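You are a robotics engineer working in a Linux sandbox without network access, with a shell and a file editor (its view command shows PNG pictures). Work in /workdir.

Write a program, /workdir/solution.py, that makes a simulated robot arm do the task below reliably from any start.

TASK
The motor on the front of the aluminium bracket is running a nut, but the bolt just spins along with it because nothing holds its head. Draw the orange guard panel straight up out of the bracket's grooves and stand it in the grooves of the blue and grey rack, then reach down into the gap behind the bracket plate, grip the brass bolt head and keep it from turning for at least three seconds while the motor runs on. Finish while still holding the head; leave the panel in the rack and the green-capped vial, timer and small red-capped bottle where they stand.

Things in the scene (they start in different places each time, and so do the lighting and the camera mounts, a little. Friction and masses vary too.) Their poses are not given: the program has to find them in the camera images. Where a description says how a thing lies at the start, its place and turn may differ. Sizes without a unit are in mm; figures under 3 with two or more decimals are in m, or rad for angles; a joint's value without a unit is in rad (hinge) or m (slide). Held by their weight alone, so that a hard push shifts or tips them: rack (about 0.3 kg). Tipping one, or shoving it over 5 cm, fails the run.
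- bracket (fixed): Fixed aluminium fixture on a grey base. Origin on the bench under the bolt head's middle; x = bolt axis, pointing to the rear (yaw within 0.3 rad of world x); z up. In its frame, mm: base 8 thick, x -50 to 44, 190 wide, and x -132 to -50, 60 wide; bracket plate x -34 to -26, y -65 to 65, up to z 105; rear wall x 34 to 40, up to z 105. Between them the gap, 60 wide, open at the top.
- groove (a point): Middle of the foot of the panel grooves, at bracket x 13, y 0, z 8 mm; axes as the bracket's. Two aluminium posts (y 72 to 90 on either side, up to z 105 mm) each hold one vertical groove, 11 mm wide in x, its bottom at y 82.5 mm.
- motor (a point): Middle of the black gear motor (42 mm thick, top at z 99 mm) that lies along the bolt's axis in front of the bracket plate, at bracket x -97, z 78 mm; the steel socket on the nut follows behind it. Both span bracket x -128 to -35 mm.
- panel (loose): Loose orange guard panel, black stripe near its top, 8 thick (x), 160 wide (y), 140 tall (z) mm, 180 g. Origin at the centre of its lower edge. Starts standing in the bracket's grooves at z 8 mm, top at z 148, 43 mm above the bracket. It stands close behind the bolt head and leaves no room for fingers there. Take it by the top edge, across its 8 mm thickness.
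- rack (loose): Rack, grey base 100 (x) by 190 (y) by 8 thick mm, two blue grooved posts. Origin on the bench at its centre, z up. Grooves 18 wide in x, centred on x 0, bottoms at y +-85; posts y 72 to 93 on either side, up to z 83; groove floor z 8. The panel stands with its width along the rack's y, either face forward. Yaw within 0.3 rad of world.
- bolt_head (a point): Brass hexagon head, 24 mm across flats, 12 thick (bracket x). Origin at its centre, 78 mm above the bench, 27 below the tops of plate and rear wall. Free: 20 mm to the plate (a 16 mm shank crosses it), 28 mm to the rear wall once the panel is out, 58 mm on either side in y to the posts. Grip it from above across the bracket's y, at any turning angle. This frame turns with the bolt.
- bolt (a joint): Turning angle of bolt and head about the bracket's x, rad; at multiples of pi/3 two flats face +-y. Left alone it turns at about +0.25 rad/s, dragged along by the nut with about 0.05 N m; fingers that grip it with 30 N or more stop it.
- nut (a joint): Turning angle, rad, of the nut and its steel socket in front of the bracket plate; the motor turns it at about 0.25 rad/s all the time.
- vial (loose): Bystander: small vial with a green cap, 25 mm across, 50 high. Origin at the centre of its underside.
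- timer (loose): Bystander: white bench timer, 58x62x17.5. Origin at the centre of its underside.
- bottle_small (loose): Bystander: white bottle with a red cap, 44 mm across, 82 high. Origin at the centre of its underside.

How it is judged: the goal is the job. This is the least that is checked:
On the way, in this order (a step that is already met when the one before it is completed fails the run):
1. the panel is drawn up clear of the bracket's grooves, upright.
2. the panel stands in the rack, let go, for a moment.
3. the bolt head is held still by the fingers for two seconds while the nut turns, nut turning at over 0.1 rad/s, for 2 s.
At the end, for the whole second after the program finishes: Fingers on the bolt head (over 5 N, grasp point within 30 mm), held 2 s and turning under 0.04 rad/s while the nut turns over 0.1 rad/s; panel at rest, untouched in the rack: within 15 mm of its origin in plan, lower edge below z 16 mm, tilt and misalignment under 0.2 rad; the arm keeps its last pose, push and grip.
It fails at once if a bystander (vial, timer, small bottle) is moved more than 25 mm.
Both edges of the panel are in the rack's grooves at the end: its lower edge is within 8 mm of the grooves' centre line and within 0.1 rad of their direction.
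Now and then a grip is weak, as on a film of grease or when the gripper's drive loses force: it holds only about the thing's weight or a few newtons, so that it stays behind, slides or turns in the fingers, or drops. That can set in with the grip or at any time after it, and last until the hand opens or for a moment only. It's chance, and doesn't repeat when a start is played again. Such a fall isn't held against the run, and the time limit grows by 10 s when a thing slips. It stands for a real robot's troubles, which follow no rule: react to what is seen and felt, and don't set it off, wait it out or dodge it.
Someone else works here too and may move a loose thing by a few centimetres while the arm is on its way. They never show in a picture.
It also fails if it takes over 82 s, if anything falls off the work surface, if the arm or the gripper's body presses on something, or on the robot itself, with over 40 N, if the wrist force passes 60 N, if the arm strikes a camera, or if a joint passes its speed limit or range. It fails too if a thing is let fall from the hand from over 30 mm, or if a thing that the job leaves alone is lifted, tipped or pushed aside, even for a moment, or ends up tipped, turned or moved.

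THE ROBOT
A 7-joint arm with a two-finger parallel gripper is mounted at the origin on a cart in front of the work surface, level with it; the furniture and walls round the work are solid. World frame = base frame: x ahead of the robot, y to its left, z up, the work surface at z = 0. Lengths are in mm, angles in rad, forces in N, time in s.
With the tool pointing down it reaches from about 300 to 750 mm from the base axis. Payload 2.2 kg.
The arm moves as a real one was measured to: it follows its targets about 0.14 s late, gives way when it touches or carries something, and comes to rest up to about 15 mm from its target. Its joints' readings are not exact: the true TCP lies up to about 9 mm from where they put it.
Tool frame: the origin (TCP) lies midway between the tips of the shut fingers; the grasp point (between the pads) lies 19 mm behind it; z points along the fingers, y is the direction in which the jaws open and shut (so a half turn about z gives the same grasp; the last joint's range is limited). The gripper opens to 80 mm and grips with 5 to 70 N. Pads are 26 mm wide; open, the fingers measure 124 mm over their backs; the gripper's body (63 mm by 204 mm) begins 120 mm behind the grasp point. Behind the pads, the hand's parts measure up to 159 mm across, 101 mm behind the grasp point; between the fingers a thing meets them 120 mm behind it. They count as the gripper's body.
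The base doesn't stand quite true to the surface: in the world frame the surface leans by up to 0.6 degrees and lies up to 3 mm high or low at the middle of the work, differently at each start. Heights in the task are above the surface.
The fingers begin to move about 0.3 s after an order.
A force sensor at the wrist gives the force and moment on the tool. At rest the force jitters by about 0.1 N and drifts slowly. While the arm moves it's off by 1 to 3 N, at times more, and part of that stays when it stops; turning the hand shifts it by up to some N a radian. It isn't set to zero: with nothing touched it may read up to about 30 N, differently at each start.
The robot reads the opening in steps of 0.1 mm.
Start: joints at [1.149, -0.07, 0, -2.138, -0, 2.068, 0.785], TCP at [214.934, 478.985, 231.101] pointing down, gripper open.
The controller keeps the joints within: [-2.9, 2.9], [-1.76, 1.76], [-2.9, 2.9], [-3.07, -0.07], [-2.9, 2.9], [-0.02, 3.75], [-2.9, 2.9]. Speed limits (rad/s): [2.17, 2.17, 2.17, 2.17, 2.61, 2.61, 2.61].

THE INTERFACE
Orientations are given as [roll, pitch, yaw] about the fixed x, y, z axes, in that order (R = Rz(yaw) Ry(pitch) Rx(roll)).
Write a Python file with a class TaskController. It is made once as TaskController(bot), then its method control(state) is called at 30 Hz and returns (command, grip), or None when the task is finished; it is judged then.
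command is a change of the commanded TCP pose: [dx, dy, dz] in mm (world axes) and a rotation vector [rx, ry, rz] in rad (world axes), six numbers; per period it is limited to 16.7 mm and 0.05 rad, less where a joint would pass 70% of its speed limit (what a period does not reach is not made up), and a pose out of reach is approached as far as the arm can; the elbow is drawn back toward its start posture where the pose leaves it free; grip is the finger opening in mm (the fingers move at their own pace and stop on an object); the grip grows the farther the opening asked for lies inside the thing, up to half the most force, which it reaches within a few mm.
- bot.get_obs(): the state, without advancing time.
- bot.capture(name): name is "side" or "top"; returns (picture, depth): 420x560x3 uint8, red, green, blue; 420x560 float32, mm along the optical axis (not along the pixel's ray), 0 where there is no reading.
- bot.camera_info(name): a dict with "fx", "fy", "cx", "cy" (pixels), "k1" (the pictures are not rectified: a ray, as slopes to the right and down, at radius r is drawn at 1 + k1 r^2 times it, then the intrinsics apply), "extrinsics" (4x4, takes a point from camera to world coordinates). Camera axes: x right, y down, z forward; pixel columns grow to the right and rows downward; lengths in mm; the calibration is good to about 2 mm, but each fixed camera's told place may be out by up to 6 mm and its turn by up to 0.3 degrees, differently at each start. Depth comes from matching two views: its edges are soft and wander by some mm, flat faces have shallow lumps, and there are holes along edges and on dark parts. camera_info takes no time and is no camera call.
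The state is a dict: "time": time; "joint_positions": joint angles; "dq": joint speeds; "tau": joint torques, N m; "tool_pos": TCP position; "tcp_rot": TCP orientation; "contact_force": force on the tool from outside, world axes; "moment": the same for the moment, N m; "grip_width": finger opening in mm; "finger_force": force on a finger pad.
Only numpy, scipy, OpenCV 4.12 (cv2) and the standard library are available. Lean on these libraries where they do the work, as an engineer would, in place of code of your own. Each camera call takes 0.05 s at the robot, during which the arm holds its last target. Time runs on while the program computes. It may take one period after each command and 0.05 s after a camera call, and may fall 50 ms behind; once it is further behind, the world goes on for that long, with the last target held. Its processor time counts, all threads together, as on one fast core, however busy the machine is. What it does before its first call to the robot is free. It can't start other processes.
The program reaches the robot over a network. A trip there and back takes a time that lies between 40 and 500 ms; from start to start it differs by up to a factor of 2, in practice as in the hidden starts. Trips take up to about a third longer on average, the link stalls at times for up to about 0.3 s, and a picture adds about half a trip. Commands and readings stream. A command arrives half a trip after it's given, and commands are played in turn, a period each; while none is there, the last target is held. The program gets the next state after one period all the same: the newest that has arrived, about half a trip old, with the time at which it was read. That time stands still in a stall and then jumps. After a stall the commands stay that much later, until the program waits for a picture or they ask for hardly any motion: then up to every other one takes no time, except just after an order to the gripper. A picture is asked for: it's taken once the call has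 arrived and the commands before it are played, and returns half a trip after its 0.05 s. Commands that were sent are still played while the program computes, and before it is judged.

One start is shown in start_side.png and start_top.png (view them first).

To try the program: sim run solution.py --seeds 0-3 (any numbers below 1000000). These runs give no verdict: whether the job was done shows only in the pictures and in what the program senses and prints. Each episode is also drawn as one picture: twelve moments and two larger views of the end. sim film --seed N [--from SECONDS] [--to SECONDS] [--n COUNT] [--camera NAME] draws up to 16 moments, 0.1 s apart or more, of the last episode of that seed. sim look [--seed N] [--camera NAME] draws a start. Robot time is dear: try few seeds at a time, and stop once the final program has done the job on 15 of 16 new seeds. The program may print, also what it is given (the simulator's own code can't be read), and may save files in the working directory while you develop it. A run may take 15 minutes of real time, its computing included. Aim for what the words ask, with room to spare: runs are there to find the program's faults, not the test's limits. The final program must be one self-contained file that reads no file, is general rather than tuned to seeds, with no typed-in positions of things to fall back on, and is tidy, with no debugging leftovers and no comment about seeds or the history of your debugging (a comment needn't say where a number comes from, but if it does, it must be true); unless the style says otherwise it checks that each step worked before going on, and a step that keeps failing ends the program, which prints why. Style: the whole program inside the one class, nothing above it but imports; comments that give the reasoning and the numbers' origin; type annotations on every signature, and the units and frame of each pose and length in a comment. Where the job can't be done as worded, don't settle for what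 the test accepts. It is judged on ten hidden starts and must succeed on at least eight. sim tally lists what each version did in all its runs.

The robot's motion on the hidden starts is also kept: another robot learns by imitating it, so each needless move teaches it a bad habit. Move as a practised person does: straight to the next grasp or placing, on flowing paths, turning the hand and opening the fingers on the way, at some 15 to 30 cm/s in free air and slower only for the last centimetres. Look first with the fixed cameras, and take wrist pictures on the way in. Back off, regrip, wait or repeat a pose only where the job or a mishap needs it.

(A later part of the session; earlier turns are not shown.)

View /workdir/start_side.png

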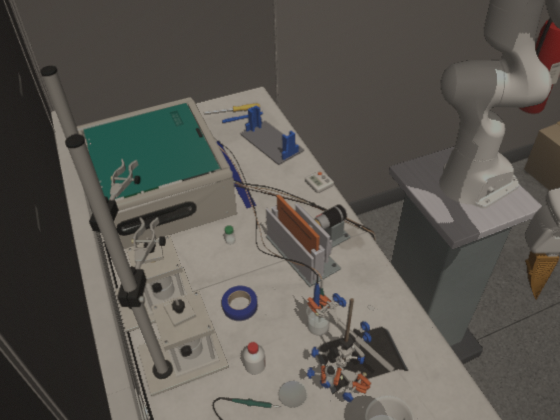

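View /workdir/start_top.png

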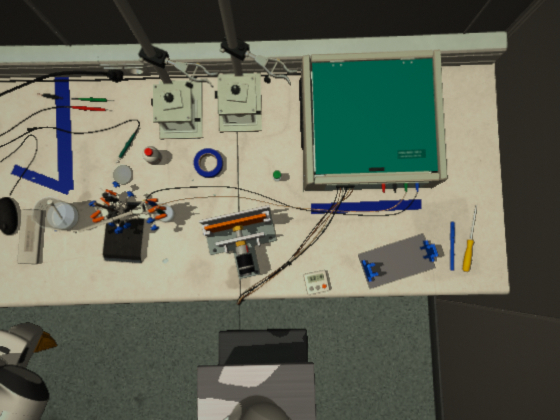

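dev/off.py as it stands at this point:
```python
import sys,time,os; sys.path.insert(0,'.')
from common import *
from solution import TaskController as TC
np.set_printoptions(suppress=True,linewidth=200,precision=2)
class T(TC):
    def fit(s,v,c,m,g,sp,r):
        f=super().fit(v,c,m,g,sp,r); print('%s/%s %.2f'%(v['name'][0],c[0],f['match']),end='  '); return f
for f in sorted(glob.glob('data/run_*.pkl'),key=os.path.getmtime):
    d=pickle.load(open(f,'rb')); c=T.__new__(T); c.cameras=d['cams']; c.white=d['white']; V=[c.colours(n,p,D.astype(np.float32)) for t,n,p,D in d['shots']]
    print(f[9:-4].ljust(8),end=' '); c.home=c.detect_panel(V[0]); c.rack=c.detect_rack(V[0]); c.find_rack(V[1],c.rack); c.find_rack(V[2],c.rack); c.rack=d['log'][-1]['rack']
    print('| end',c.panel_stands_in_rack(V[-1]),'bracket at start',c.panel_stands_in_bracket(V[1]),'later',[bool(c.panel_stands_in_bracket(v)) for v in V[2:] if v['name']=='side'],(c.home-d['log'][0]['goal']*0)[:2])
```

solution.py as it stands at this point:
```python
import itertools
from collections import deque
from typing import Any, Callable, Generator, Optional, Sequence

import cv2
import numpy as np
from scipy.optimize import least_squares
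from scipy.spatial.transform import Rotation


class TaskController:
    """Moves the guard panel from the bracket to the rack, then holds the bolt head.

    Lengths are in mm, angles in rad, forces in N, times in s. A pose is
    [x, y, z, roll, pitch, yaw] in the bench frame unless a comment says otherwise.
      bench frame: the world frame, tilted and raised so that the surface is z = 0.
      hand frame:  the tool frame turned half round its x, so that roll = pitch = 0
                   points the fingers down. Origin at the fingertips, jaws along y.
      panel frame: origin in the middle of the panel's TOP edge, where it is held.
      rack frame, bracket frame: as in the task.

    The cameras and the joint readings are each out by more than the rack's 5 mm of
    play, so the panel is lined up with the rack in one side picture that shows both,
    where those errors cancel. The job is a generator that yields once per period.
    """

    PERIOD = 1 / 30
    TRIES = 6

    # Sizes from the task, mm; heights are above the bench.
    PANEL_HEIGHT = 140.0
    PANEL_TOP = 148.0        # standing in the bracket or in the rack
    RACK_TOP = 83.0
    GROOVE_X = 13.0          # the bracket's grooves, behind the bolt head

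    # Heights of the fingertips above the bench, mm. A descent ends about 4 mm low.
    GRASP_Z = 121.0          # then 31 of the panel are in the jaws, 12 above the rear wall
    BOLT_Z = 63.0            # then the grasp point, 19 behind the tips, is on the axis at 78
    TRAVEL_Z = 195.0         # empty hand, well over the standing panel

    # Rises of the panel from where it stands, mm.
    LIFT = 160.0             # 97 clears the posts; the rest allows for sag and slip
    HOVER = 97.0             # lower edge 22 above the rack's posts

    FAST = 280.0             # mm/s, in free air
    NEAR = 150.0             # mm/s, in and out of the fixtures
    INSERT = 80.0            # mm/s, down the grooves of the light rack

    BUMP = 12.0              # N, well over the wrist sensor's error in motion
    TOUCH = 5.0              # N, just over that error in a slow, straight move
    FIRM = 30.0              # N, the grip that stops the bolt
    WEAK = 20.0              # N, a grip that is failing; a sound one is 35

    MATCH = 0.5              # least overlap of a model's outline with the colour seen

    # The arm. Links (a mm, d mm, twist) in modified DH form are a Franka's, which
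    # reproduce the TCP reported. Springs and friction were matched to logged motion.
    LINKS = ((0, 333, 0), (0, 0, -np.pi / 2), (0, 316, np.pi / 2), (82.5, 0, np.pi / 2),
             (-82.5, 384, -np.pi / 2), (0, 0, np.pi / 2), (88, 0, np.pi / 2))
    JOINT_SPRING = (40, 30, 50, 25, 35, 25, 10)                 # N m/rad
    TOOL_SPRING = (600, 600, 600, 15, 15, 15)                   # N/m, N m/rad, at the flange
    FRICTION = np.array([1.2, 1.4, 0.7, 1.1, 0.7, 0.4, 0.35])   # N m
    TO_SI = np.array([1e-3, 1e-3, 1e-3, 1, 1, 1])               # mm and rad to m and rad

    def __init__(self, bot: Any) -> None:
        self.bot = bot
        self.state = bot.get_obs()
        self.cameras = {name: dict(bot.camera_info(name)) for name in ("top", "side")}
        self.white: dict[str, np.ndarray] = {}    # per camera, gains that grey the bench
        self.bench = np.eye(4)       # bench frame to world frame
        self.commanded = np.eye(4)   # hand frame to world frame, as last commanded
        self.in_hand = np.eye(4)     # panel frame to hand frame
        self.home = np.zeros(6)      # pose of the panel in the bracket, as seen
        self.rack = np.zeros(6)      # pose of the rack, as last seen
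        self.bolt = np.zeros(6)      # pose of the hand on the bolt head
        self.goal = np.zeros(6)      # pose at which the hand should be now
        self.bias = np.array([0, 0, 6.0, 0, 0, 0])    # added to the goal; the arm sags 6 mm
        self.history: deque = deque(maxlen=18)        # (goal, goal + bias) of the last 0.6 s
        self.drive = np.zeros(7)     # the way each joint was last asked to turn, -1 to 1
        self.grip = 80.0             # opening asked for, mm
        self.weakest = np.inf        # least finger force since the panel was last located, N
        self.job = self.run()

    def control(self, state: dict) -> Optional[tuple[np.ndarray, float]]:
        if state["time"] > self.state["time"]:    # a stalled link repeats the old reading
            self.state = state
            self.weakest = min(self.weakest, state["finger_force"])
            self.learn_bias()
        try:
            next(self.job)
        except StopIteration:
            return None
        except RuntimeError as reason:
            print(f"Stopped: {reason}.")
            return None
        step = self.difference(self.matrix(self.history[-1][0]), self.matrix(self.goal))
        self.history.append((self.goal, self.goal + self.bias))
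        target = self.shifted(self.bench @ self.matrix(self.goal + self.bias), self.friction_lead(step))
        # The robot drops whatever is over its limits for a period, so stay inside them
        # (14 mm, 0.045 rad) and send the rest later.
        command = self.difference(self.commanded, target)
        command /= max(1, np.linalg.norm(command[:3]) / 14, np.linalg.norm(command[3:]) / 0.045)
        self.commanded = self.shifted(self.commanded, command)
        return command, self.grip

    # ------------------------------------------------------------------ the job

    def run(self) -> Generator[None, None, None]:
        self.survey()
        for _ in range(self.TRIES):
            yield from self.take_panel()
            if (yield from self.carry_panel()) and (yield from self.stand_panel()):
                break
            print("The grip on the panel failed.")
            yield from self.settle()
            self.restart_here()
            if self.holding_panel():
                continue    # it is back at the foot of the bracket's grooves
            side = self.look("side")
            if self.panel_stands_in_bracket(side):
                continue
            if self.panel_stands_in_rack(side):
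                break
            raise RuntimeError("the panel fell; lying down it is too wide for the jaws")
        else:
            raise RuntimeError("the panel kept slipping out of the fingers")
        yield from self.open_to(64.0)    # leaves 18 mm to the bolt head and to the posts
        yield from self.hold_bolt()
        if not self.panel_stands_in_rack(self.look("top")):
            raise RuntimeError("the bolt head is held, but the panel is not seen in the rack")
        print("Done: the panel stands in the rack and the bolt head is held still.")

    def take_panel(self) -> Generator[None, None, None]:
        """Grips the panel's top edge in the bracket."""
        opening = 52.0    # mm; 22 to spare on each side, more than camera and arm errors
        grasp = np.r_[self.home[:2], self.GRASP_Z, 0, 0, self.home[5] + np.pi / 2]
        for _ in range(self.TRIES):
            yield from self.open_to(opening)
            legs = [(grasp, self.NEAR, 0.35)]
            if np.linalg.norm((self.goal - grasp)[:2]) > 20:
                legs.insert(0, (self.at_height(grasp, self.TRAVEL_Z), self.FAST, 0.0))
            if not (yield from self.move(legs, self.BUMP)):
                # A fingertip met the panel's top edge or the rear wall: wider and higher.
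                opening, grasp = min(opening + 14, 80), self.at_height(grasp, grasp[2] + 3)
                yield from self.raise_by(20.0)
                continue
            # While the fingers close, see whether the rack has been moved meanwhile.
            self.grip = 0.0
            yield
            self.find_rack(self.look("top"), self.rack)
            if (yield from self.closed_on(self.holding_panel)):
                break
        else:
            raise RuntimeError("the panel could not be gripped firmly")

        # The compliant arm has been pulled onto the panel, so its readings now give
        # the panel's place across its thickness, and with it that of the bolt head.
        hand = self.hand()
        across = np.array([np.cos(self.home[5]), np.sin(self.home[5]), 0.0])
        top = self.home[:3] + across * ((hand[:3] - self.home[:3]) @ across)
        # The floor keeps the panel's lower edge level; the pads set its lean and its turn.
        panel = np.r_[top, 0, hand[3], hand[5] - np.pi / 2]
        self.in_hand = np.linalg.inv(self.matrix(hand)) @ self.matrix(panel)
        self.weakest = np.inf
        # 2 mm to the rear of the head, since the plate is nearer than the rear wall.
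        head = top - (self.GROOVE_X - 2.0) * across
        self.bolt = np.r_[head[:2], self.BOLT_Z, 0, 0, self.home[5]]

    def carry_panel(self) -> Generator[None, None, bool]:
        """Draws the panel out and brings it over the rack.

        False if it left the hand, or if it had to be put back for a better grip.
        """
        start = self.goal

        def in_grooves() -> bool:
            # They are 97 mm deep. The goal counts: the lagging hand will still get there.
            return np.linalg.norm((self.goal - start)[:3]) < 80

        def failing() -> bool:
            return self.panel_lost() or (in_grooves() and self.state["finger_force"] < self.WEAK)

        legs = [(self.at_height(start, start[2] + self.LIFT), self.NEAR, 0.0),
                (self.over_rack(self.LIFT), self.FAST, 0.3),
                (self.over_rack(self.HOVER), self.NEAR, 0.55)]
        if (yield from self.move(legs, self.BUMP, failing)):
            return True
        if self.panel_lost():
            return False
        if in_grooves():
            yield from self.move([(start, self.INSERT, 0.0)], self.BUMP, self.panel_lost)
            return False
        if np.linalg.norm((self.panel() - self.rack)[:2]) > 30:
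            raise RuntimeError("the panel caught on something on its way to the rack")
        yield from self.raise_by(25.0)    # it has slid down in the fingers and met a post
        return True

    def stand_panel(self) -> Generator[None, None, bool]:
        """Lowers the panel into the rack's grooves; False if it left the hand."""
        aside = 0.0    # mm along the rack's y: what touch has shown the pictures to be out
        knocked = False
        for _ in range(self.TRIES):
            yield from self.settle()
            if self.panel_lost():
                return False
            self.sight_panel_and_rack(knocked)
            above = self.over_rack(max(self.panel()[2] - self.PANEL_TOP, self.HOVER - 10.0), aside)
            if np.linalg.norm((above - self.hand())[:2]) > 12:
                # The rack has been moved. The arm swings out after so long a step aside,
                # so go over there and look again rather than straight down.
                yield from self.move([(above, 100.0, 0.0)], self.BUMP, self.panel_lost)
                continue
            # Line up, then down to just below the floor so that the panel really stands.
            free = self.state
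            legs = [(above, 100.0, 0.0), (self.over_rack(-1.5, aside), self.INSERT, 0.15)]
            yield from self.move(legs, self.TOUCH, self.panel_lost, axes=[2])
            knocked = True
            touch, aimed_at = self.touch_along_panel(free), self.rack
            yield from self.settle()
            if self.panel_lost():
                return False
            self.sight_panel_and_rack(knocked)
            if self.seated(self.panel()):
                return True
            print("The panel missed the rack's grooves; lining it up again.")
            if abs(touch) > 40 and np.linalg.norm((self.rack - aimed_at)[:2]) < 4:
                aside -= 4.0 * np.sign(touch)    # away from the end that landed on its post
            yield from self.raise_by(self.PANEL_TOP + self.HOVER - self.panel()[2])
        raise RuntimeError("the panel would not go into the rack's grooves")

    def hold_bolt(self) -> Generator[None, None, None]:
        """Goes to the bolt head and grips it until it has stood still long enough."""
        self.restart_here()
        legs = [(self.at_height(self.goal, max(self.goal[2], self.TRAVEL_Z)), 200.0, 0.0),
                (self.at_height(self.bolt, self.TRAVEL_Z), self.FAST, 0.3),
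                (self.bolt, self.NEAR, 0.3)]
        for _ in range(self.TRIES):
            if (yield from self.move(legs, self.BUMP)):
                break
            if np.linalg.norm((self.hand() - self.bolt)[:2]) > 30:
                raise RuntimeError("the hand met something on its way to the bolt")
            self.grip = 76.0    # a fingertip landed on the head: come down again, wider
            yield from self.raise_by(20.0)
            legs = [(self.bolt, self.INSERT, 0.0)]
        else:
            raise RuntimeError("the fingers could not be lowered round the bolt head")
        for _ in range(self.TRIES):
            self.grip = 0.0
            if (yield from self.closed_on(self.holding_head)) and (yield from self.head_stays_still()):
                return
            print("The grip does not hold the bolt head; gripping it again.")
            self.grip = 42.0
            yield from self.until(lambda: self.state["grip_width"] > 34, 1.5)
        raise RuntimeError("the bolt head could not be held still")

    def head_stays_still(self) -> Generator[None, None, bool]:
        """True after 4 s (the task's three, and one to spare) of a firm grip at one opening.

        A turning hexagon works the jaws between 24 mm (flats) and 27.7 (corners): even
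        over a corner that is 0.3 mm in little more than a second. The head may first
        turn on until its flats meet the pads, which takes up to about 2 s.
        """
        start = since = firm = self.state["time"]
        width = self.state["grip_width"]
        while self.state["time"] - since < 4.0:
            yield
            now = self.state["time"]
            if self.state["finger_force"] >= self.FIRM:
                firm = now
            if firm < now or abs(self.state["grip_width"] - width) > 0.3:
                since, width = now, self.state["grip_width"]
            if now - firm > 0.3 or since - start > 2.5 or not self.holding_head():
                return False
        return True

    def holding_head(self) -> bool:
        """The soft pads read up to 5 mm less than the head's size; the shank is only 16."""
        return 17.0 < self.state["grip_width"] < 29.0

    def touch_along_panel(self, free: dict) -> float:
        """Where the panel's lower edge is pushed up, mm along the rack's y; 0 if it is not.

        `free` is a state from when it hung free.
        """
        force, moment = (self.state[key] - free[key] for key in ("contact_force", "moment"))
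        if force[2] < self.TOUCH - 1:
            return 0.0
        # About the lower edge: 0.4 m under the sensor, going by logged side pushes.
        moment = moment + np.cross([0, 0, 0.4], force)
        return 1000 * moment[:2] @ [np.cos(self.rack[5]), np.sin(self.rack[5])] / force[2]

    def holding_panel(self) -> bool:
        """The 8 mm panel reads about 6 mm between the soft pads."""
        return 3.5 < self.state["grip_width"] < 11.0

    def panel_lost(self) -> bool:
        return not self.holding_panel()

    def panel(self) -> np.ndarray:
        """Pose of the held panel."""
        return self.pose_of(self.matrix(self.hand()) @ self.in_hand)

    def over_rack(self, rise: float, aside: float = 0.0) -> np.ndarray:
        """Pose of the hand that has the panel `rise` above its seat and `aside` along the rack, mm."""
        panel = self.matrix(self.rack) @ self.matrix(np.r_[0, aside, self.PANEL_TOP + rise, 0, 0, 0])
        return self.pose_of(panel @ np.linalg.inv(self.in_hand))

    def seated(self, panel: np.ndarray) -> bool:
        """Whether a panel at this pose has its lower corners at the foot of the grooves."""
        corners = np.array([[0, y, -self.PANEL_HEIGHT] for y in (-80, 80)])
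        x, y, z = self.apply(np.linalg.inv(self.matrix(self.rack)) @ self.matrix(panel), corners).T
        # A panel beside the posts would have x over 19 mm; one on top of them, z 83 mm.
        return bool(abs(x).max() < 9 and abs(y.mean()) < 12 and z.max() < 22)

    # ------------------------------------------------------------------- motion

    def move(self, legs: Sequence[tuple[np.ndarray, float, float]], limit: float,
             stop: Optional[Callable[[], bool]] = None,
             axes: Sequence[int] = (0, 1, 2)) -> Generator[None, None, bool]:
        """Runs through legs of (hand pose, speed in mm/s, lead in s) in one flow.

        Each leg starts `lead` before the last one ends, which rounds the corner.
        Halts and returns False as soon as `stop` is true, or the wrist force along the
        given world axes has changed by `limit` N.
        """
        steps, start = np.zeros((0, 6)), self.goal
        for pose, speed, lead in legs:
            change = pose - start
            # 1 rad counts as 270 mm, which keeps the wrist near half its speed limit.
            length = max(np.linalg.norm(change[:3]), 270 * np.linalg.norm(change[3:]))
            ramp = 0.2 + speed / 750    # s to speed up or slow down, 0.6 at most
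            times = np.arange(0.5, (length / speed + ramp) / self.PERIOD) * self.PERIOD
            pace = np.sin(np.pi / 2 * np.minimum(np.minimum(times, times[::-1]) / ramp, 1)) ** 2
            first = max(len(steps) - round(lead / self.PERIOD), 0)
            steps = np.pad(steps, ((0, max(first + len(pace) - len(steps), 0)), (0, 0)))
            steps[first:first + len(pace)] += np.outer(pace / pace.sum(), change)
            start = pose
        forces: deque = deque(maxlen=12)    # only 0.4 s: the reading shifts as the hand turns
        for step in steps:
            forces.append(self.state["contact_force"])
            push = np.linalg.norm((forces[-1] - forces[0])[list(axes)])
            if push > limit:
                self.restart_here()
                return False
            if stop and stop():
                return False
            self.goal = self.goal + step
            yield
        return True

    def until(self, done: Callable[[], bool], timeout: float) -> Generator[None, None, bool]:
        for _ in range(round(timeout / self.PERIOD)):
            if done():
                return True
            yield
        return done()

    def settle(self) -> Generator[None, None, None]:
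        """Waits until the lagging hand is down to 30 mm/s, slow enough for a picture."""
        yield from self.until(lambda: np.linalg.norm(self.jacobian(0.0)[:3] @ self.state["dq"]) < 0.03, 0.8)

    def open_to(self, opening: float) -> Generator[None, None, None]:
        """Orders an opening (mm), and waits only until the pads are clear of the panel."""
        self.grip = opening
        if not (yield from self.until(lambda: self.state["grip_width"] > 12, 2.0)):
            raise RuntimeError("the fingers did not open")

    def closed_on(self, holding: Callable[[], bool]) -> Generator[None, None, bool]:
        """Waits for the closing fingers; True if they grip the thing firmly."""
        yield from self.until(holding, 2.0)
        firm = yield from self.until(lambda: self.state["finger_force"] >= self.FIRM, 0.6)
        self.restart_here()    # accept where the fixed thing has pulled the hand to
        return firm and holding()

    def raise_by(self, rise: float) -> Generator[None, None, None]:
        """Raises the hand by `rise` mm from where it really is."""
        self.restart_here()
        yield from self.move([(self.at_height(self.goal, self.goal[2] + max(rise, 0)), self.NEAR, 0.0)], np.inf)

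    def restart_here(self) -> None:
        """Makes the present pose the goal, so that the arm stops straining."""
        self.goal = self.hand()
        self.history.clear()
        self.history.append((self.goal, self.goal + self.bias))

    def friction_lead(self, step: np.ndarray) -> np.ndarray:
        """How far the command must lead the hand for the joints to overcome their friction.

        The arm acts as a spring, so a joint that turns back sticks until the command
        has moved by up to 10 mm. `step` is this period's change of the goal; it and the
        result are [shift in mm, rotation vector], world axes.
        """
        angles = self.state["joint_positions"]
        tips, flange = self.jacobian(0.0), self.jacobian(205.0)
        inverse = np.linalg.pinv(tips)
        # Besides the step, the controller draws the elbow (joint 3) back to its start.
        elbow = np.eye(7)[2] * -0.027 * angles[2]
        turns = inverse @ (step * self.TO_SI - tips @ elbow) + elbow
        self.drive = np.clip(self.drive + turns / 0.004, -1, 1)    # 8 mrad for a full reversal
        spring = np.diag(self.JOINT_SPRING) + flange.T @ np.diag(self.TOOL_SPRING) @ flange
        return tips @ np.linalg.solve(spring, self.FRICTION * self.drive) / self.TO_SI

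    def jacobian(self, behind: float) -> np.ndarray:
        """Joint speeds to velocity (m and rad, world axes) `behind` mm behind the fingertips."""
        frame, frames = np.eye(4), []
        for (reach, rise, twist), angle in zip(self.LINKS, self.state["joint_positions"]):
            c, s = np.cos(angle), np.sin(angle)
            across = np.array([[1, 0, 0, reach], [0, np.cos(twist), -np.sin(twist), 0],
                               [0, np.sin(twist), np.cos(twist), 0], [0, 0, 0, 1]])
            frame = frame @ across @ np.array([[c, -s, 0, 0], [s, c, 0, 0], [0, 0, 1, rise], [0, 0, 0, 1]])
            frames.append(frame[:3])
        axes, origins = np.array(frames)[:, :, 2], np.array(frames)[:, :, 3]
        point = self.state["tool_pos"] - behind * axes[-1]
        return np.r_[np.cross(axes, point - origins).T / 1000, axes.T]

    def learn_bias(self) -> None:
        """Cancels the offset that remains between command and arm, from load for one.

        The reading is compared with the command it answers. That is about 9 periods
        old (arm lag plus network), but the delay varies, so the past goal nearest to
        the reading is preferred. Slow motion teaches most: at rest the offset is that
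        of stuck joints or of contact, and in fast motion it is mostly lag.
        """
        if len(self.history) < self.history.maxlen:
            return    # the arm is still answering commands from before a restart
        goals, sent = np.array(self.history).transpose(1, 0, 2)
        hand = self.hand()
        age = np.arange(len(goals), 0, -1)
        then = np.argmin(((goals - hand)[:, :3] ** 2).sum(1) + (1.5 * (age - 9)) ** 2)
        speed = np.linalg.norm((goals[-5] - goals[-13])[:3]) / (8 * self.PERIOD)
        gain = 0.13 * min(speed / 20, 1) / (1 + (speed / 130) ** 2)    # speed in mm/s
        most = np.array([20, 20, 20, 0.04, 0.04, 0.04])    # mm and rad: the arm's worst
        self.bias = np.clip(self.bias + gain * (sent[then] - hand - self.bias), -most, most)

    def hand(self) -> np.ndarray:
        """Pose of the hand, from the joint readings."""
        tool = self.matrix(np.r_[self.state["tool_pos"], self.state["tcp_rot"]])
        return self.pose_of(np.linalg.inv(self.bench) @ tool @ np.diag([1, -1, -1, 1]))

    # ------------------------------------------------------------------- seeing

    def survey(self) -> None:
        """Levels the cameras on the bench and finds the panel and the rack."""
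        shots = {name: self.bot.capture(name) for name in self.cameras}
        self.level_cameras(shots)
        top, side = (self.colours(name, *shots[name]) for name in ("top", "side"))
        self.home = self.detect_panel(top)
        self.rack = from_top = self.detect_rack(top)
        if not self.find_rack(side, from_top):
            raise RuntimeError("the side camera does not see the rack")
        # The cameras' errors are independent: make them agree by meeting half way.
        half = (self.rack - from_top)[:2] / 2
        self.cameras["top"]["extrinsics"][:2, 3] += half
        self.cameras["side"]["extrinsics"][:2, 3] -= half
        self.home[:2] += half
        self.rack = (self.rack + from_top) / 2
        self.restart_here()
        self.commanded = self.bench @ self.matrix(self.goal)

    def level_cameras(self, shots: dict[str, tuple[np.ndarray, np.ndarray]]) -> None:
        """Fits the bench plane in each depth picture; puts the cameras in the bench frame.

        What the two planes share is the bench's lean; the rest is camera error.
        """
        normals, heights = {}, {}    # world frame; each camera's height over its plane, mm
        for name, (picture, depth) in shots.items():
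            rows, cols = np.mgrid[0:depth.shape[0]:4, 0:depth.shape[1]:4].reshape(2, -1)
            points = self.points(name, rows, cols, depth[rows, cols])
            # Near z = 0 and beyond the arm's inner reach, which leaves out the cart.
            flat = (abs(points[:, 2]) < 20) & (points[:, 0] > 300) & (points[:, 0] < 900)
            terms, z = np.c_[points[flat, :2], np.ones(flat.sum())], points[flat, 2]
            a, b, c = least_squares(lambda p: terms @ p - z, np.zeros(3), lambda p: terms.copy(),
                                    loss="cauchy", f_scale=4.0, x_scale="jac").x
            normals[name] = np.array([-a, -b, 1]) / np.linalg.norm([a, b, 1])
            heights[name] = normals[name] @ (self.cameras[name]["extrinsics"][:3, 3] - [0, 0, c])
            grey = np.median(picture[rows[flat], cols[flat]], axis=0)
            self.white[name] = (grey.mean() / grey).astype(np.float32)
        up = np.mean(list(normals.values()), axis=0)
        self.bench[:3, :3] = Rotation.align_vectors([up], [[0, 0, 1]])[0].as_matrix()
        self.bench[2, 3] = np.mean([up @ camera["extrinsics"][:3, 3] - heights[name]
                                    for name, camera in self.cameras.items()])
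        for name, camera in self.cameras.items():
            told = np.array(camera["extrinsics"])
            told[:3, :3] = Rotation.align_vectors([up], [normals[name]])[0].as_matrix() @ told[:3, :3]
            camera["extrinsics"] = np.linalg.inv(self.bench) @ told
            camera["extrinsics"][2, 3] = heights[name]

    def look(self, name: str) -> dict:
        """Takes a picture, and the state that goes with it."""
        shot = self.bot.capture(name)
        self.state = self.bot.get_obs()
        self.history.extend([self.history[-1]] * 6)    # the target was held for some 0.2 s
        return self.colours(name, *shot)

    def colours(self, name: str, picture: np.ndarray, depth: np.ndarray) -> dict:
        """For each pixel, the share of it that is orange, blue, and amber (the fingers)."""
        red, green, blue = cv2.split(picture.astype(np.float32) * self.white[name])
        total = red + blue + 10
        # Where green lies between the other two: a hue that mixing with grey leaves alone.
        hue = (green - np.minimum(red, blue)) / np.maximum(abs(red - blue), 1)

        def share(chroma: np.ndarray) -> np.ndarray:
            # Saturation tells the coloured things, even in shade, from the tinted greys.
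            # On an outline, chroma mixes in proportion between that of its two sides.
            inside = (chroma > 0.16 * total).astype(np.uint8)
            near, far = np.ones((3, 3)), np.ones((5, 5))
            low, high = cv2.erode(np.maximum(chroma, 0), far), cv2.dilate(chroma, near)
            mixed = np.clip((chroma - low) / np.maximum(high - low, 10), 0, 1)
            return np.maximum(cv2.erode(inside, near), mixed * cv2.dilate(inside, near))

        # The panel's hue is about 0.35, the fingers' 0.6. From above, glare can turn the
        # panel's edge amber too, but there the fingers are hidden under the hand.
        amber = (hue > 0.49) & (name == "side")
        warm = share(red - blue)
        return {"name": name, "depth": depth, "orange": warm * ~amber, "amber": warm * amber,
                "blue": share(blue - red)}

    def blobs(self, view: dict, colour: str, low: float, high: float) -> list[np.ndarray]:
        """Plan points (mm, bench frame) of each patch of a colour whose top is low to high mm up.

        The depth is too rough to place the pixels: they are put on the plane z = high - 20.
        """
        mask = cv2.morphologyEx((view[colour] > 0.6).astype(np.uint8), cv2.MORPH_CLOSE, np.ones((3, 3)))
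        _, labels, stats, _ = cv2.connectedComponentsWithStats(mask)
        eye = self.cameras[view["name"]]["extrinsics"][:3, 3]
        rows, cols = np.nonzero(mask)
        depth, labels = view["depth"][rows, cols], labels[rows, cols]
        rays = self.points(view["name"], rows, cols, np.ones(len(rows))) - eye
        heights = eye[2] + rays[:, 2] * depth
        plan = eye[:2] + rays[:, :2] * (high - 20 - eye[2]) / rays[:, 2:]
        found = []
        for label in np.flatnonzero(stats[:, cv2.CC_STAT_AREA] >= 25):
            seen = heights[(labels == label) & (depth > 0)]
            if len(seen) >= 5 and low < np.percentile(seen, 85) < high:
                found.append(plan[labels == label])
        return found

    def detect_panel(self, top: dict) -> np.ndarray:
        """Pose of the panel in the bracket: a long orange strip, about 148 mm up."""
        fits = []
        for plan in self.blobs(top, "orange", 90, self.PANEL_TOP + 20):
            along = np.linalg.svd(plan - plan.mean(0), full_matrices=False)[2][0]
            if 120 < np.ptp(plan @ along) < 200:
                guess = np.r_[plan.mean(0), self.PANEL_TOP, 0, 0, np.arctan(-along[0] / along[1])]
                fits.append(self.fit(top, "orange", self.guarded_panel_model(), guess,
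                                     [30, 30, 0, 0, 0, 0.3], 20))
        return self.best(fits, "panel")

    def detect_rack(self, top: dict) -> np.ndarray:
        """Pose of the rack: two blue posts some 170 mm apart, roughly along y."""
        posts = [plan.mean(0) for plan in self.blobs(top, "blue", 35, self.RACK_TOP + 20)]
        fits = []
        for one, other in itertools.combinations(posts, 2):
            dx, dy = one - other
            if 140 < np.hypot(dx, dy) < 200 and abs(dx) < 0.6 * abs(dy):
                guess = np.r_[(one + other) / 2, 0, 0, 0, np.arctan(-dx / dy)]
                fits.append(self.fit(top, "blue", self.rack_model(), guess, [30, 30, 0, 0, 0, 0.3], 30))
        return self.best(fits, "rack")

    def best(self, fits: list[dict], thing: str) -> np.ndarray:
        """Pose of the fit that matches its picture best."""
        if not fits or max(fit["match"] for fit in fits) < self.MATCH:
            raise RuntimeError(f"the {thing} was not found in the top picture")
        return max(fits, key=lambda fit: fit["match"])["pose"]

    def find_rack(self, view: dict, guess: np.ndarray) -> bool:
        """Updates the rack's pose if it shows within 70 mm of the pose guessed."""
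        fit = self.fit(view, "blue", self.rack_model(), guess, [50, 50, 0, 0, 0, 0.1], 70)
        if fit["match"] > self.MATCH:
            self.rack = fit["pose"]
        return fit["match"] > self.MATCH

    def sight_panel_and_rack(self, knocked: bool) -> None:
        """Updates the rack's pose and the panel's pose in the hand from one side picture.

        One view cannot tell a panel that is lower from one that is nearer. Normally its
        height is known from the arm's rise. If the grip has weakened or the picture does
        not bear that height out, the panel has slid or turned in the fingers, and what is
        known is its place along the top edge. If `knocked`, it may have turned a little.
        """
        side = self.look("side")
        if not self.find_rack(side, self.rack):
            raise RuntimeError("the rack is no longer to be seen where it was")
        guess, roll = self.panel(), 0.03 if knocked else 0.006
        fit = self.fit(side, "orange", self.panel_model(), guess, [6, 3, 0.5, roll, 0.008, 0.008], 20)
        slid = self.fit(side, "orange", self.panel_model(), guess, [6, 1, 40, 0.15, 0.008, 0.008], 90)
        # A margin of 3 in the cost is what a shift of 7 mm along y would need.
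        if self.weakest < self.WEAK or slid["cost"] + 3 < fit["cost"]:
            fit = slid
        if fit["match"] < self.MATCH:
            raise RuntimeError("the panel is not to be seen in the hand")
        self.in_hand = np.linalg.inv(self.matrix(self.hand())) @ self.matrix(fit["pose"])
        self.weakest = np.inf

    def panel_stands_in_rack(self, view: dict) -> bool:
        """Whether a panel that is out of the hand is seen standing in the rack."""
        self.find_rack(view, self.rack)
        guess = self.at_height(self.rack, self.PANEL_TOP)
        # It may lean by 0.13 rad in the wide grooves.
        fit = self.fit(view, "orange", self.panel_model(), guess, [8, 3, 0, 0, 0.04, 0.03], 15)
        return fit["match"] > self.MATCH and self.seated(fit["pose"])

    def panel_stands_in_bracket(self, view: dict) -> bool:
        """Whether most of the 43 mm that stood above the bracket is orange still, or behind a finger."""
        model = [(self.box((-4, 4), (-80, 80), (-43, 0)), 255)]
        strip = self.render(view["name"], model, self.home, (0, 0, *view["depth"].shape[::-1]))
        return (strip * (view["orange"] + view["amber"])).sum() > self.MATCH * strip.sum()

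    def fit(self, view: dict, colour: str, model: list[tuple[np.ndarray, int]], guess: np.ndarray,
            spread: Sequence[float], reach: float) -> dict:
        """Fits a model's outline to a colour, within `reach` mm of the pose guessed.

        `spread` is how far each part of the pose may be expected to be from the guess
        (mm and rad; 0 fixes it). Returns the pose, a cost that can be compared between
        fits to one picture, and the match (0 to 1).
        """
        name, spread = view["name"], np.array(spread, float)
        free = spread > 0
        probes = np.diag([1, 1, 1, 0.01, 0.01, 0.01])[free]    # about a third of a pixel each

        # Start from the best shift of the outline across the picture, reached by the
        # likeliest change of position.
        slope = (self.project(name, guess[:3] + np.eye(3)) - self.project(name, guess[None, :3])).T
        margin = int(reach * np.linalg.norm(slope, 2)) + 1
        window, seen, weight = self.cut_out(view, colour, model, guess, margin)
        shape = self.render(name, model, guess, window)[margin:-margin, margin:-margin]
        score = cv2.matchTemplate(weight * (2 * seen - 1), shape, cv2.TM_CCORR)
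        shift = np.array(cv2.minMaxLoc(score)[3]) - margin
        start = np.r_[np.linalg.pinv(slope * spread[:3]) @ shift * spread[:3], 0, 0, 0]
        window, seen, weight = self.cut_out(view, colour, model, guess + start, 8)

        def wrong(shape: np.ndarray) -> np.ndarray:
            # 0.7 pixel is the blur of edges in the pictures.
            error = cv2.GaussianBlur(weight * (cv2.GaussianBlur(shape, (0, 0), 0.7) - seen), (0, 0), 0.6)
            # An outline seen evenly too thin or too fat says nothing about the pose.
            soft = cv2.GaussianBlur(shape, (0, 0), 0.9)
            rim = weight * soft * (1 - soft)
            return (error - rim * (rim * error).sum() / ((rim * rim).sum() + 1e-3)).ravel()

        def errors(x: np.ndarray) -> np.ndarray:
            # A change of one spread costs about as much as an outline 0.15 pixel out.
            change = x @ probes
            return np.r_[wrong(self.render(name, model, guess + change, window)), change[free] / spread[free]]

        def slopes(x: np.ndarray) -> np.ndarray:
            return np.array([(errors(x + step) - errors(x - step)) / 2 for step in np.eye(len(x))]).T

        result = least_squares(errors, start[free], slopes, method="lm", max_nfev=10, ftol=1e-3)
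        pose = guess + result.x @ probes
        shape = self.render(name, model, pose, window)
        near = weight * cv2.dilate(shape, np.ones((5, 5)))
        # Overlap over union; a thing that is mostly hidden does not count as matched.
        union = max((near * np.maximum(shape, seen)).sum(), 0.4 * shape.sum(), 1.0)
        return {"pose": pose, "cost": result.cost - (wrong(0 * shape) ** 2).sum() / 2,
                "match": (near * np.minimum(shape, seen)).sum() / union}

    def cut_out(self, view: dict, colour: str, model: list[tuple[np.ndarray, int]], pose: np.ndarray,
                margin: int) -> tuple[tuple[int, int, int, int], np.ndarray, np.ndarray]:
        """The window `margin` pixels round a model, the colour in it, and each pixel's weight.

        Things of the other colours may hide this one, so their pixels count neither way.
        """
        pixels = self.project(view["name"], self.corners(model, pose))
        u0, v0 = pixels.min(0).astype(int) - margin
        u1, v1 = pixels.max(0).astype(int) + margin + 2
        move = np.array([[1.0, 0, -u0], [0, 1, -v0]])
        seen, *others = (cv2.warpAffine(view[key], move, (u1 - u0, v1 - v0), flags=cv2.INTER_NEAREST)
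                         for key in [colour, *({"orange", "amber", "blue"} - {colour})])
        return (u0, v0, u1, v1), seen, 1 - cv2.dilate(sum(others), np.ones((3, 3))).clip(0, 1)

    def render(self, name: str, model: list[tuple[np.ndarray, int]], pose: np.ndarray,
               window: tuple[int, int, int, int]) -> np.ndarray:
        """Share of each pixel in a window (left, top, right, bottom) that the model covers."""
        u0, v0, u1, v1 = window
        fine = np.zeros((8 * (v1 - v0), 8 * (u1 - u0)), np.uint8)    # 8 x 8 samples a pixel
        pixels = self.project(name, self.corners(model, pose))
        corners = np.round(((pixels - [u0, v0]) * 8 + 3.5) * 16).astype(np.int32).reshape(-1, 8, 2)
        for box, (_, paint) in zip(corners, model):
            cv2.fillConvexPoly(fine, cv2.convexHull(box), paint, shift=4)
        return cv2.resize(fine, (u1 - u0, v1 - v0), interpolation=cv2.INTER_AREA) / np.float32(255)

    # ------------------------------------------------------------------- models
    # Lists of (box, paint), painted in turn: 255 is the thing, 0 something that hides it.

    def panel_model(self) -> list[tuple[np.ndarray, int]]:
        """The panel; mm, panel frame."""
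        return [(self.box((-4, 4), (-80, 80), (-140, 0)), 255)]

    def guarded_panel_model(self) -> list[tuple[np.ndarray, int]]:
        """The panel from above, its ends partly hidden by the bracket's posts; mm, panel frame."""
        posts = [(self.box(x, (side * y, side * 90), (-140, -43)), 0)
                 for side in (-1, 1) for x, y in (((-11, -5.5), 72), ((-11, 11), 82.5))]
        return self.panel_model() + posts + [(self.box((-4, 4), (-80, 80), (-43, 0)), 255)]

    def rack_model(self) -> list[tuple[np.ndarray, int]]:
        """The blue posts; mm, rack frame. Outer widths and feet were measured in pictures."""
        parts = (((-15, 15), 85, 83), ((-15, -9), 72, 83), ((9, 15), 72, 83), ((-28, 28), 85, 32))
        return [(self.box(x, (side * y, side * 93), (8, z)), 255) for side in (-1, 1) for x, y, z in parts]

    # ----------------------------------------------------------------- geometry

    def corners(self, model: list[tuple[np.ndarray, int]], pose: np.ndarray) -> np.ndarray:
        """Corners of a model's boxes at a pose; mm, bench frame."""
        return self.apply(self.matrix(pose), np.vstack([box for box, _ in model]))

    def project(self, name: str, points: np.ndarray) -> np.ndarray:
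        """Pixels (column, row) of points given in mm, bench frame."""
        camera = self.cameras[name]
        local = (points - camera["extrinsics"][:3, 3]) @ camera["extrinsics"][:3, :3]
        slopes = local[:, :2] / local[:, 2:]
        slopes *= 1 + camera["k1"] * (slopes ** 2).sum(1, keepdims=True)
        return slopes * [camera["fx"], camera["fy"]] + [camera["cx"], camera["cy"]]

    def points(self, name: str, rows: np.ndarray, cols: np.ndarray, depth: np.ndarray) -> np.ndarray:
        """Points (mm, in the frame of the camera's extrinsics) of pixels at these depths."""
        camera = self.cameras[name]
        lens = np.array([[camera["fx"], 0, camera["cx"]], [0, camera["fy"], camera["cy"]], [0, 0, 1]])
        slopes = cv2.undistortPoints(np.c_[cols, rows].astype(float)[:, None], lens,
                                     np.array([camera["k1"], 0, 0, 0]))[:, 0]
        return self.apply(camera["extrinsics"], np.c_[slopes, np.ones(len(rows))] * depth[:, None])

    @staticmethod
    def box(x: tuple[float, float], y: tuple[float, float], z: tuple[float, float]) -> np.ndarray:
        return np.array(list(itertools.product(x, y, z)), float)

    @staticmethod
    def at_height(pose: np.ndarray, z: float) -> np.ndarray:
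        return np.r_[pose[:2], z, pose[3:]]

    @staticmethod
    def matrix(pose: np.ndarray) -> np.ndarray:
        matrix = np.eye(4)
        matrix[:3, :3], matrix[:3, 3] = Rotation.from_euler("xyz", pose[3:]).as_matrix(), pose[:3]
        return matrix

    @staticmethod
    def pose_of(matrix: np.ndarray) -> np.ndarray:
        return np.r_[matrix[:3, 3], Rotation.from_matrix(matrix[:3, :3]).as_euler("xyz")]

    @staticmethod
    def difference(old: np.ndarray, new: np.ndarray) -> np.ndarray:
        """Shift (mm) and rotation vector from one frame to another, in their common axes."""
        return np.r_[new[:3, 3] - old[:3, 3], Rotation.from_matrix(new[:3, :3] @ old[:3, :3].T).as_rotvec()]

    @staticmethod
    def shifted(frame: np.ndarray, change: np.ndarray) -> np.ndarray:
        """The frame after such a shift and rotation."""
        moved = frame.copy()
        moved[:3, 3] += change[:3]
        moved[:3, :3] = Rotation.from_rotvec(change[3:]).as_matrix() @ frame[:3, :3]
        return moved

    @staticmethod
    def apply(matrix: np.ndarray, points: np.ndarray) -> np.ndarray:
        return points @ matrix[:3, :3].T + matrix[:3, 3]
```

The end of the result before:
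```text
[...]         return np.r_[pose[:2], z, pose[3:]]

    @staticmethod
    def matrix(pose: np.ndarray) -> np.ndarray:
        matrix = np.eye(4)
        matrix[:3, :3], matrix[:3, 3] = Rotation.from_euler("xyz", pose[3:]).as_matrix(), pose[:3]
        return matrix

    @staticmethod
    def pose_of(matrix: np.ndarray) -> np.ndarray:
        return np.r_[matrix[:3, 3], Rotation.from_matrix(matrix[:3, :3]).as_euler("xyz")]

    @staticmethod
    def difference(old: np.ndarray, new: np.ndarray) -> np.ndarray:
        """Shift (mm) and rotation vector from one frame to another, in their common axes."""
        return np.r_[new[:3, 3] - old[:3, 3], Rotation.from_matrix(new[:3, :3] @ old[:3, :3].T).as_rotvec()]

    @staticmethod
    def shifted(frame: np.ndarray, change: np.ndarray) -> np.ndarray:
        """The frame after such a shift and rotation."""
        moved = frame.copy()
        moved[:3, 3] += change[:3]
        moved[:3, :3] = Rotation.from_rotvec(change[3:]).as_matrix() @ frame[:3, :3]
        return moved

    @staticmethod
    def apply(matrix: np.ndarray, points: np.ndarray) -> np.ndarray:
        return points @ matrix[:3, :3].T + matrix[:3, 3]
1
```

```bash
cd /workdir; python3 - <<'E'
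s=open('solution.py').read()
def rep(a,b):
    global s
    assert s.count(a)==1,a
    s=s.replace(a,b)
def between(a,b,new):
    global s
    i=s.index(a); j=s.index(b,i); s=s[:i]+new+s[j:]
between("    def blobs(","    def detect_panel",'''    def blobs(self, view: dict, colour: str, height: float) -> list[np.ndarray]:
        """Plan points (mm, bench frame) of each patch of a colour that stands about `height` mm tall.

        The depth only sorts the patches; it is too rough to place their pixels.
        """
        eye = self.cameras[view["name"]]["extrinsics"][:3, 3]
        rows, cols = np.nonzero(view[colour] > 0.6)
        rays = self.points(view["name"], rows, cols, np.ones(len(rows))) - eye
        depth = view["depth"][rows, cols]
        heights = eye[2] + rays[:, 2] * depth
        plan = eye[:2] + rays[:, :2] * (0.8 * height - eye[2]) / rays[:, 2:]
        # Leave out tape, pens and wires on the bench, which may touch the thing in the
        # picture. Holes in the depth come out as high, and so stay in.
        raised = heights > 0.3 * height
        mask = np.zeros(view["depth"].shape, np.uint8)
        mask[rows[raised], cols[raised]] = 1
        count, labels = cv2.connectedComponents(cv2.morphologyEx(mask, cv2.MORPH_CLOSE, np.ones((3, 3))))
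        found = []
        for label in range(1, count):
            patch = labels[rows, cols] == label
            seen = heights[patch & (depth > 0)]
            # Soft depth edges make thin things look lower than they are.
            if patch.sum() >= 15 and len(seen) > 3 and 0.4 < np.percentile(seen, 85) / height < 1.25:
                found.append(plan[patch])
        return found

''')
rep('self.blobs(top, "orange", 90, self.PANEL_TOP + 20)','self.blobs(top, "orange", self.PANEL_TOP)')
rep('self.blobs(top, "blue", 35, self.RACK_TOP + 20)','self.blobs(top, "blue", self.RACK_TOP)')
rep("the panel fell; lying down it is too wide for the jaws","the panel fell and stands in neither the bracket nor the rack")
rep('''        side = self.look("side")
        if not self.find_rack(side, self.rack):
''','''        side = self.look("side")
        if self.panel_lost():
            return
        if not self.find_rack(side, self.rack):
''')
rep('''            self.sight_panel_and_rack(knocked)
            if self.seated(self.panel()):
''','''            self.sight_panel_and_rack(knocked)
            if self.panel_lost():
                return False
            if self.seated(self.panel()):
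''')
rep('''            yield from self.settle()
            if self.panel_lost():
                return False
            self.sight_panel_and_rack(knocked)
            if self.panel_lost''','''            yield from self.settle()
            self.sight_panel_and_rack(knocked)
            if self.panel_lost''')
rep('''            if self.panel_lost():
                return False
            self.sight_panel_and_rack(knocked)
            above''','''            self.sight_panel_and_rack(knocked)
            if self.panel_lost():
                return False
            above''')
rep("Springs and friction were matched to logged motion.","Springs and friction are rough, from logged torques.")
rep("readings are each out by more than","readings can each be out by more than")
rep('''            return np.r_[wrong(self.render(name, model, guess + change, window)), change[free] / spread[free]]
''','''            shape = self.render(name, model, guess + change, window)
            return np.r_[wrong(shape), change[free] / spread[free]]
''')
open('solution.py','w').write(s)
E
sed -n 275,470p solution.py; awk 'length>110' solution.py; python3 dev/off.py | cut -c1-110
```

```text

    def holding_head(self) -> bool:
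        """The soft pads read up to 5 mm less than the head's size; the shank is only 16."""
        return 17.0 < self.state["grip_width"] < 29.0

    def touch_along_panel(self, free: dict) -> float:
        """Where the panel's lower edge is pushed up, mm along the rack's y; 0 if it is not.

        `free` is a state from when it hung free.
        """
        force, moment = (self.state[key] - free[key] for key in ("contact_force", "moment"))
        if force[2] < self.TOUCH - 1:
            return 0.0
        # About the lower edge: 0.4 m under the sensor, going by logged side pushes.
        moment = moment + np.cross([0, 0, 0.4], force)
        return 1000 * moment[:2] @ [np.cos(self.rack[5]), np.sin(self.rack[5])] / force[2]

    def holding_panel(self) -> bool:
        """The 8 mm panel reads about 6 mm between the soft pads."""
        return 3.5 < self.state["grip_width"] < 11.0

    def panel_lost(self) -> bool:
        return not self.holding_panel()

    def panel(self) -> np.ndarray:
        """Pose of the held panel."""
        return self.pose_of(self.matrix(self.hand()) @ self.in_hand)

    def over_rack(self, rise: float, aside: float = 0.0) -> np.ndarray:
        """Pose of the hand that has the panel `rise` above its seat and `aside` along the rack, mm."""
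        panel = self.matrix(self.rack) @ self.matrix(np.r_[0, aside, self.PANEL_TOP + rise, 0, 0, 0])
        return self.pose_of(panel @ np.linalg.inv(self.in_hand))

    def seated(self, panel: np.ndarray) -> bool:
        """Whether a panel at this pose has its lower corners at the foot of the grooves."""
        corners = np.array([[0, y, -self.PANEL_HEIGHT] for y in (-80, 80)])
        x, y, z = self.apply(np.linalg.inv(self.matrix(self.rack)) @ self.matrix(panel), corners).T
        # A panel beside the posts would have x over 19 mm; one on top of them, z 83 mm.
        return bool(abs(x).max() < 9 and abs(y.mean()) < 12 and z.max() < 22)

    # ------------------------------------------------------------------- motion

    def move(self, legs: Sequence[tuple[np.ndarray, float, float]], limit: float,
             stop: Optional[Callable[[], bool]] = None,
             axes: Sequence[int] = (0, 1, 2)) -> Generator[None, None, bool]:
        """Runs through legs of (hand pose, speed in mm/s, lead in s) in one flow.

        Each leg starts `lead` before the last one ends, which rounds the corner.
        Halts and returns False as soon as `stop` is true, or the wrist force along the
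        given world axes has changed by `limit` N.
        """
        steps, start = np.zeros((0, 6)), self.goal
        for pose, speed, lead in legs:
            change = pose - start
            # 1 rad counts as 270 mm, which keeps the wrist near half its speed limit.
            length = max(np.linalg.norm(change[:3]), 270 * np.linalg.norm(change[3:]))
            ramp = 0.2 + speed / 750    # s to speed up or slow down, 0.6 at most
            times = np.arange(0.5, (length / speed + ramp) / self.PERIOD) * self.PERIOD
            pace = np.sin(np.pi / 2 * np.minimum(np.minimum(times, times[::-1]) / ramp, 1)) ** 2
            first = max(len(steps) - round(lead / self.PERIOD), 0)
            steps = np.pad(steps, ((0, max(first + len(pace) - len(steps), 0)), (0, 0)))
            steps[first:first + len(pace)] += np.outer(pace / pace.sum(), change)
            start = pose
        forces: deque = deque(maxlen=12)    # only 0.4 s: the reading shifts as the hand turns
        for step in steps:
            forces.append(self.state["contact_force"])
            push = np.linalg.norm((forces[-1] - forces[0])[list(axes)])
            if push > limit:
                self.restart_here()
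                return False
            if stop and stop():
                return False
            self.goal = self.goal + step
            yield
        return True

    def until(self, done: Callable[[], bool], timeout: float) -> Generator[None, None, bool]:
        for _ in range(round(timeout / self.PERIOD)):
            if done():
                return True
            yield
        return done()

    def settle(self) -> Generator[None, None, None]:
        """Waits until the lagging hand is down to 30 mm/s, slow enough for a picture."""
        yield from self.until(lambda: np.linalg.norm(self.jacobian(0.0)[:3] @ self.state["dq"]) < 0.03, 0.8)

    def open_to(self, opening: float) -> Generator[None, None, None]:
        """Orders an opening (mm), and waits only until the pads are clear of the panel."""
        self.grip = opening
        if not (yield from self.until(lambda: self.state["grip_width"] > 12, 2.0)):
            raise RuntimeError("the fingers did not open")

    def closed_on(self, holding: Callable[[], bool]) -> Generator[None, None, bool]:
        """Waits for the closing fingers; True if they grip the thing firmly."""
        yield from self.until(holding, 2.0)
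        firm = yield from self.until(lambda: self.state["finger_force"] >= self.FIRM, 0.6)
        self.restart_here()    # accept where the fixed thing has pulled the hand to
        return firm and holding()

    def raise_by(self, rise: float) -> Generator[None, None, None]:
        """Raises the hand by `rise` mm from where it really is."""
        self.restart_here()
        yield from self.move([(self.at_height(self.goal, self.goal[2] + max(rise, 0)), self.NEAR, 0.0)], np.inf)

    def restart_here(self) -> None:
        """Makes the present pose the goal, so that the arm stops straining."""
        self.goal = self.hand()
        self.history.clear()
        self.history.append((self.goal, self.goal + self.bias))

    def friction_lead(self, step: np.ndarray) -> np.ndarray:
        """How far the command must lead the hand for the joints to overcome their friction.

        The arm acts as a spring, so a joint that turns back sticks until the command
        has moved by up to 10 mm. `step` is this period's change of the goal; it and the
        result are [shift in mm, rotation vector], world axes.
        """
        angles = self.state["joint_positions"]
        tips, flange = self.jacobian(0.0), self.jacobian(205.0)
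        inverse = np.linalg.pinv(tips)
        # Besides the step, the controller draws the elbow (joint 3) back to its start.
        elbow = np.eye(7)[2] * -0.027 * angles[2]
        turns = inverse @ (step * self.TO_SI - tips @ elbow) + elbow
        self.drive = np.clip(self.drive + turns / 0.004, -1, 1)    # 8 mrad for a full reversal
        spring = np.diag(self.JOINT_SPRING) + flange.T @ np.diag(self.TOOL_SPRING) @ flange
        return tips @ np.linalg.solve(spring, self.FRICTION * self.drive) / self.TO_SI

    def jacobian(self, behind: float) -> np.ndarray:
        """Joint speeds to velocity (m and rad, world axes) `behind` mm behind the fingertips."""
        frame, frames = np.eye(4), []
        for (reach, rise, twist), angle in zip(self.LINKS, self.state["joint_positions"]):
            c, s = np.cos(angle), np.sin(angle)
            across = np.array([[1, 0, 0, reach], [0, np.cos(twist), -np.sin(twist), 0],
                               [0, np.sin(twist), np.cos(twist), 0], [0, 0, 0, 1]])
            frame = frame @ across @ np.array([[c, -s, 0, 0], [s, c, 0, 0], [0, 0, 1, rise], [0, 0, 0, 1]])
            frames.append(frame[:3])
        axes, origins = np.array(frames)[:, :, 2], np.array(frames)[:, :, 3]
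        point = self.state["tool_pos"] - behind * axes[-1]
        return np.r_[np.cross(axes, point - origins).T / 1000, axes.T]

    def learn_bias(self) -> None:
        """Cancels the offset that remains between command and arm, from load for one.

        The reading is compared with the command it answers. That is about 9 periods
        old (arm lag plus network), but the delay varies, so the past goal nearest to
        the reading is preferred. Slow motion teaches most: at rest the offset is that
        of stuck joints or of contact, and in fast motion it is mostly lag.
        """
        if len(self.history) < self.history.maxlen:
            return    # the arm is still answering commands from before a restart
        goals, sent = np.array(self.history).transpose(1, 0, 2)
        hand = self.hand()
        age = np.arange(len(goals), 0, -1)
        then = np.argmin(((goals - hand)[:, :3] ** 2).sum(1) + (1.5 * (age - 9)) ** 2)
        speed = np.linalg.norm((goals[-5] - goals[-13])[:3]) / (8 * self.PERIOD)
        gain = 0.13 * min(speed / 20, 1) / (1 + (speed / 130) ** 2)    # speed in mm/s
        most = np.array([20, 20, 20, 0.04, 0.04, 0.04])    # mm and rad: the arm's worst
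        self.bias = np.clip(self.bias + gain * (sent[then] - hand - self.bias), -most, most)

    def hand(self) -> np.ndarray:
        """Pose of the hand, from the joint readings."""
        tool = self.matrix(np.r_[self.state["tool_pos"], self.state["tcp_rot"]])
        return self.pose_of(np.linalg.inv(self.bench) @ tool @ np.diag([1, -1, -1, 1]))

    # ------------------------------------------------------------------- seeing

    def survey(self) -> None:
        """Levels the cameras on the bench and finds the panel and the rack."""
        shots = {name: self.bot.capture(name) for name in self.cameras}
        self.level_cameras(shots)
        top, side = (self.colours(name, *shots[name]) for name in ("top", "side"))
        self.home = self.detect_panel(top)
        self.rack = from_top = self.detect_rack(top)
        if not self.find_rack(side, from_top):
            raise RuntimeError("the side camera does not see the rack")
        # The cameras' errors are independent: make them agree by meeting half way.
        half = (self.rack - from_top)[:2] / 2
        self.cameras["top"]["extrinsics"][:2, 3] += half
        self.cameras["side"]["extrinsics"][:2, 3] -= half
        self.home[:2] += half
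        self.rack = (self.rack + from_top) / 2
        self.restart_here()
        self.commanded = self.bench @ self.matrix(self.goal)

    def level_cameras(self, shots: dict[str, tuple[np.ndarray, np.ndarray]]) -> None:
        """Fits the bench plane in each depth picture; puts the cameras in the bench frame.

        What the two planes share is the bench's lean; the rest is camera error.
        """
        normals, heights = {}, {}    # world frame; each camera's height over its plane, mm
        for name, (picture, depth) in shots.items():
            rows, cols = np.mgrid[0:depth.shape[0]:4, 0:depth.shape[1]:4].reshape(2, -1)
            points = self.points(name, rows, cols, depth[rows, cols])
            # Near z = 0 and beyond the arm's inner reach, which leaves out the cart.
            flat = (abs(points[:, 2]) < 20) & (points[:, 0] > 300) & (points[:, 0] < 900)
        yield from self.move([(self.at_height(self.goal, self.goal[2] + max(rise, 0)), self.NEAR, 0.0)], np.inf)
511_114  t/o 0.89  t/b 0.23  t/b 0.82  s/b 0.90  t/b 0.82  t/b 0.76  t/o 0.79  | end True bracket at start Tru
524_56   t/o 0.84  t/b 0.22  t/b 0.81  s/b 0.89  t/b 0.81  t/b 0.77  t/o 0.87  | end True bracket at start Tru
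502_110  t/o 0.81  t/b 0.20  t/b 0.84  s/b 0.89  t/b 0.84  t/b 0.80  t/o 0.89  | end True bracket at start Tru
530_38   t/o 0.88  t/b 0.18  t/b 0.73  s/b 0.89  t/b 0.73  t/b 0.69  t/o 0.79  | end True bracket at start Tru
529_37   t/o 0.88  t/b 0.18  t/b 0.73  s/b 0.89  t/b 0.74  t/b 0.68  t/o 0.80  | end True bracket at start Tru
520_19   t/o 0.86  t/b 0.81  s/b 0.89  t/b 0.81  t/b 0.78  t/o 0.80  | end True bracket at start True later [F
540_99   t/o 0.85  t/b 0.20  t/b 0.77  s/b 0.89  t/b 0.77  t/b 0.77  t/o 0.84  | end True bracket at start Tru
537_40   t/o 0.83  t/b 0.20  t/b 0.77  s/b 0.89  t/b 0.78  t/b 0.73  t/o 0.80  | end True bracket at start Tru
522_89   t/o 0.83  t/b 0.20  t/b 0.81  s/b 0.87  t/b 0.81  t/b 0.77  t/o 0.85  | end True bracket at start Tru
514_-13  t/o 0.86  t/b 0.84  s/b 0.88  t/b 0.84  t/b 0.78  t/o 0.86  | end True bracket at start True later [F
538_99   t/o 0.87  t/b 0.21  t/b 0.81  s/b 0.90  t/b 0.81  t/b 0.76  t/o 0.86  | end True bracket at start Tru
510_86   t/o 0.86  t/b 0.20  t/b 0.80  s/b 0.90  t/b 0.80  t/b 0.76  t/o 0.84  | end True bracket at start Tru
531_87   t/o 0.89  t/b 0.20  t/b 0.80  s/b 0.89  t/b 0.80  t/b 0.75  t/o 0.86  | end True bracket at start Tru
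532_86   t/o 0.88  t/b 0.81  s/b 0.89  t/b 0.81  t/b 0.76  t/o 0.82  | end True bracket at start True later [F
511_58   t/o 0.88  t/b 0.79  s/b 0.90  t/b 0.80  t/b 0.73  t/o 0.85  | end True bracket at start True later [F
528_79   t/o 0.88  t/b 0.20  t/b 0.82  s/b 0.88  t/b 0.82  t/b 0.78  t/o 0.89  | end True bracket at start Tru
```

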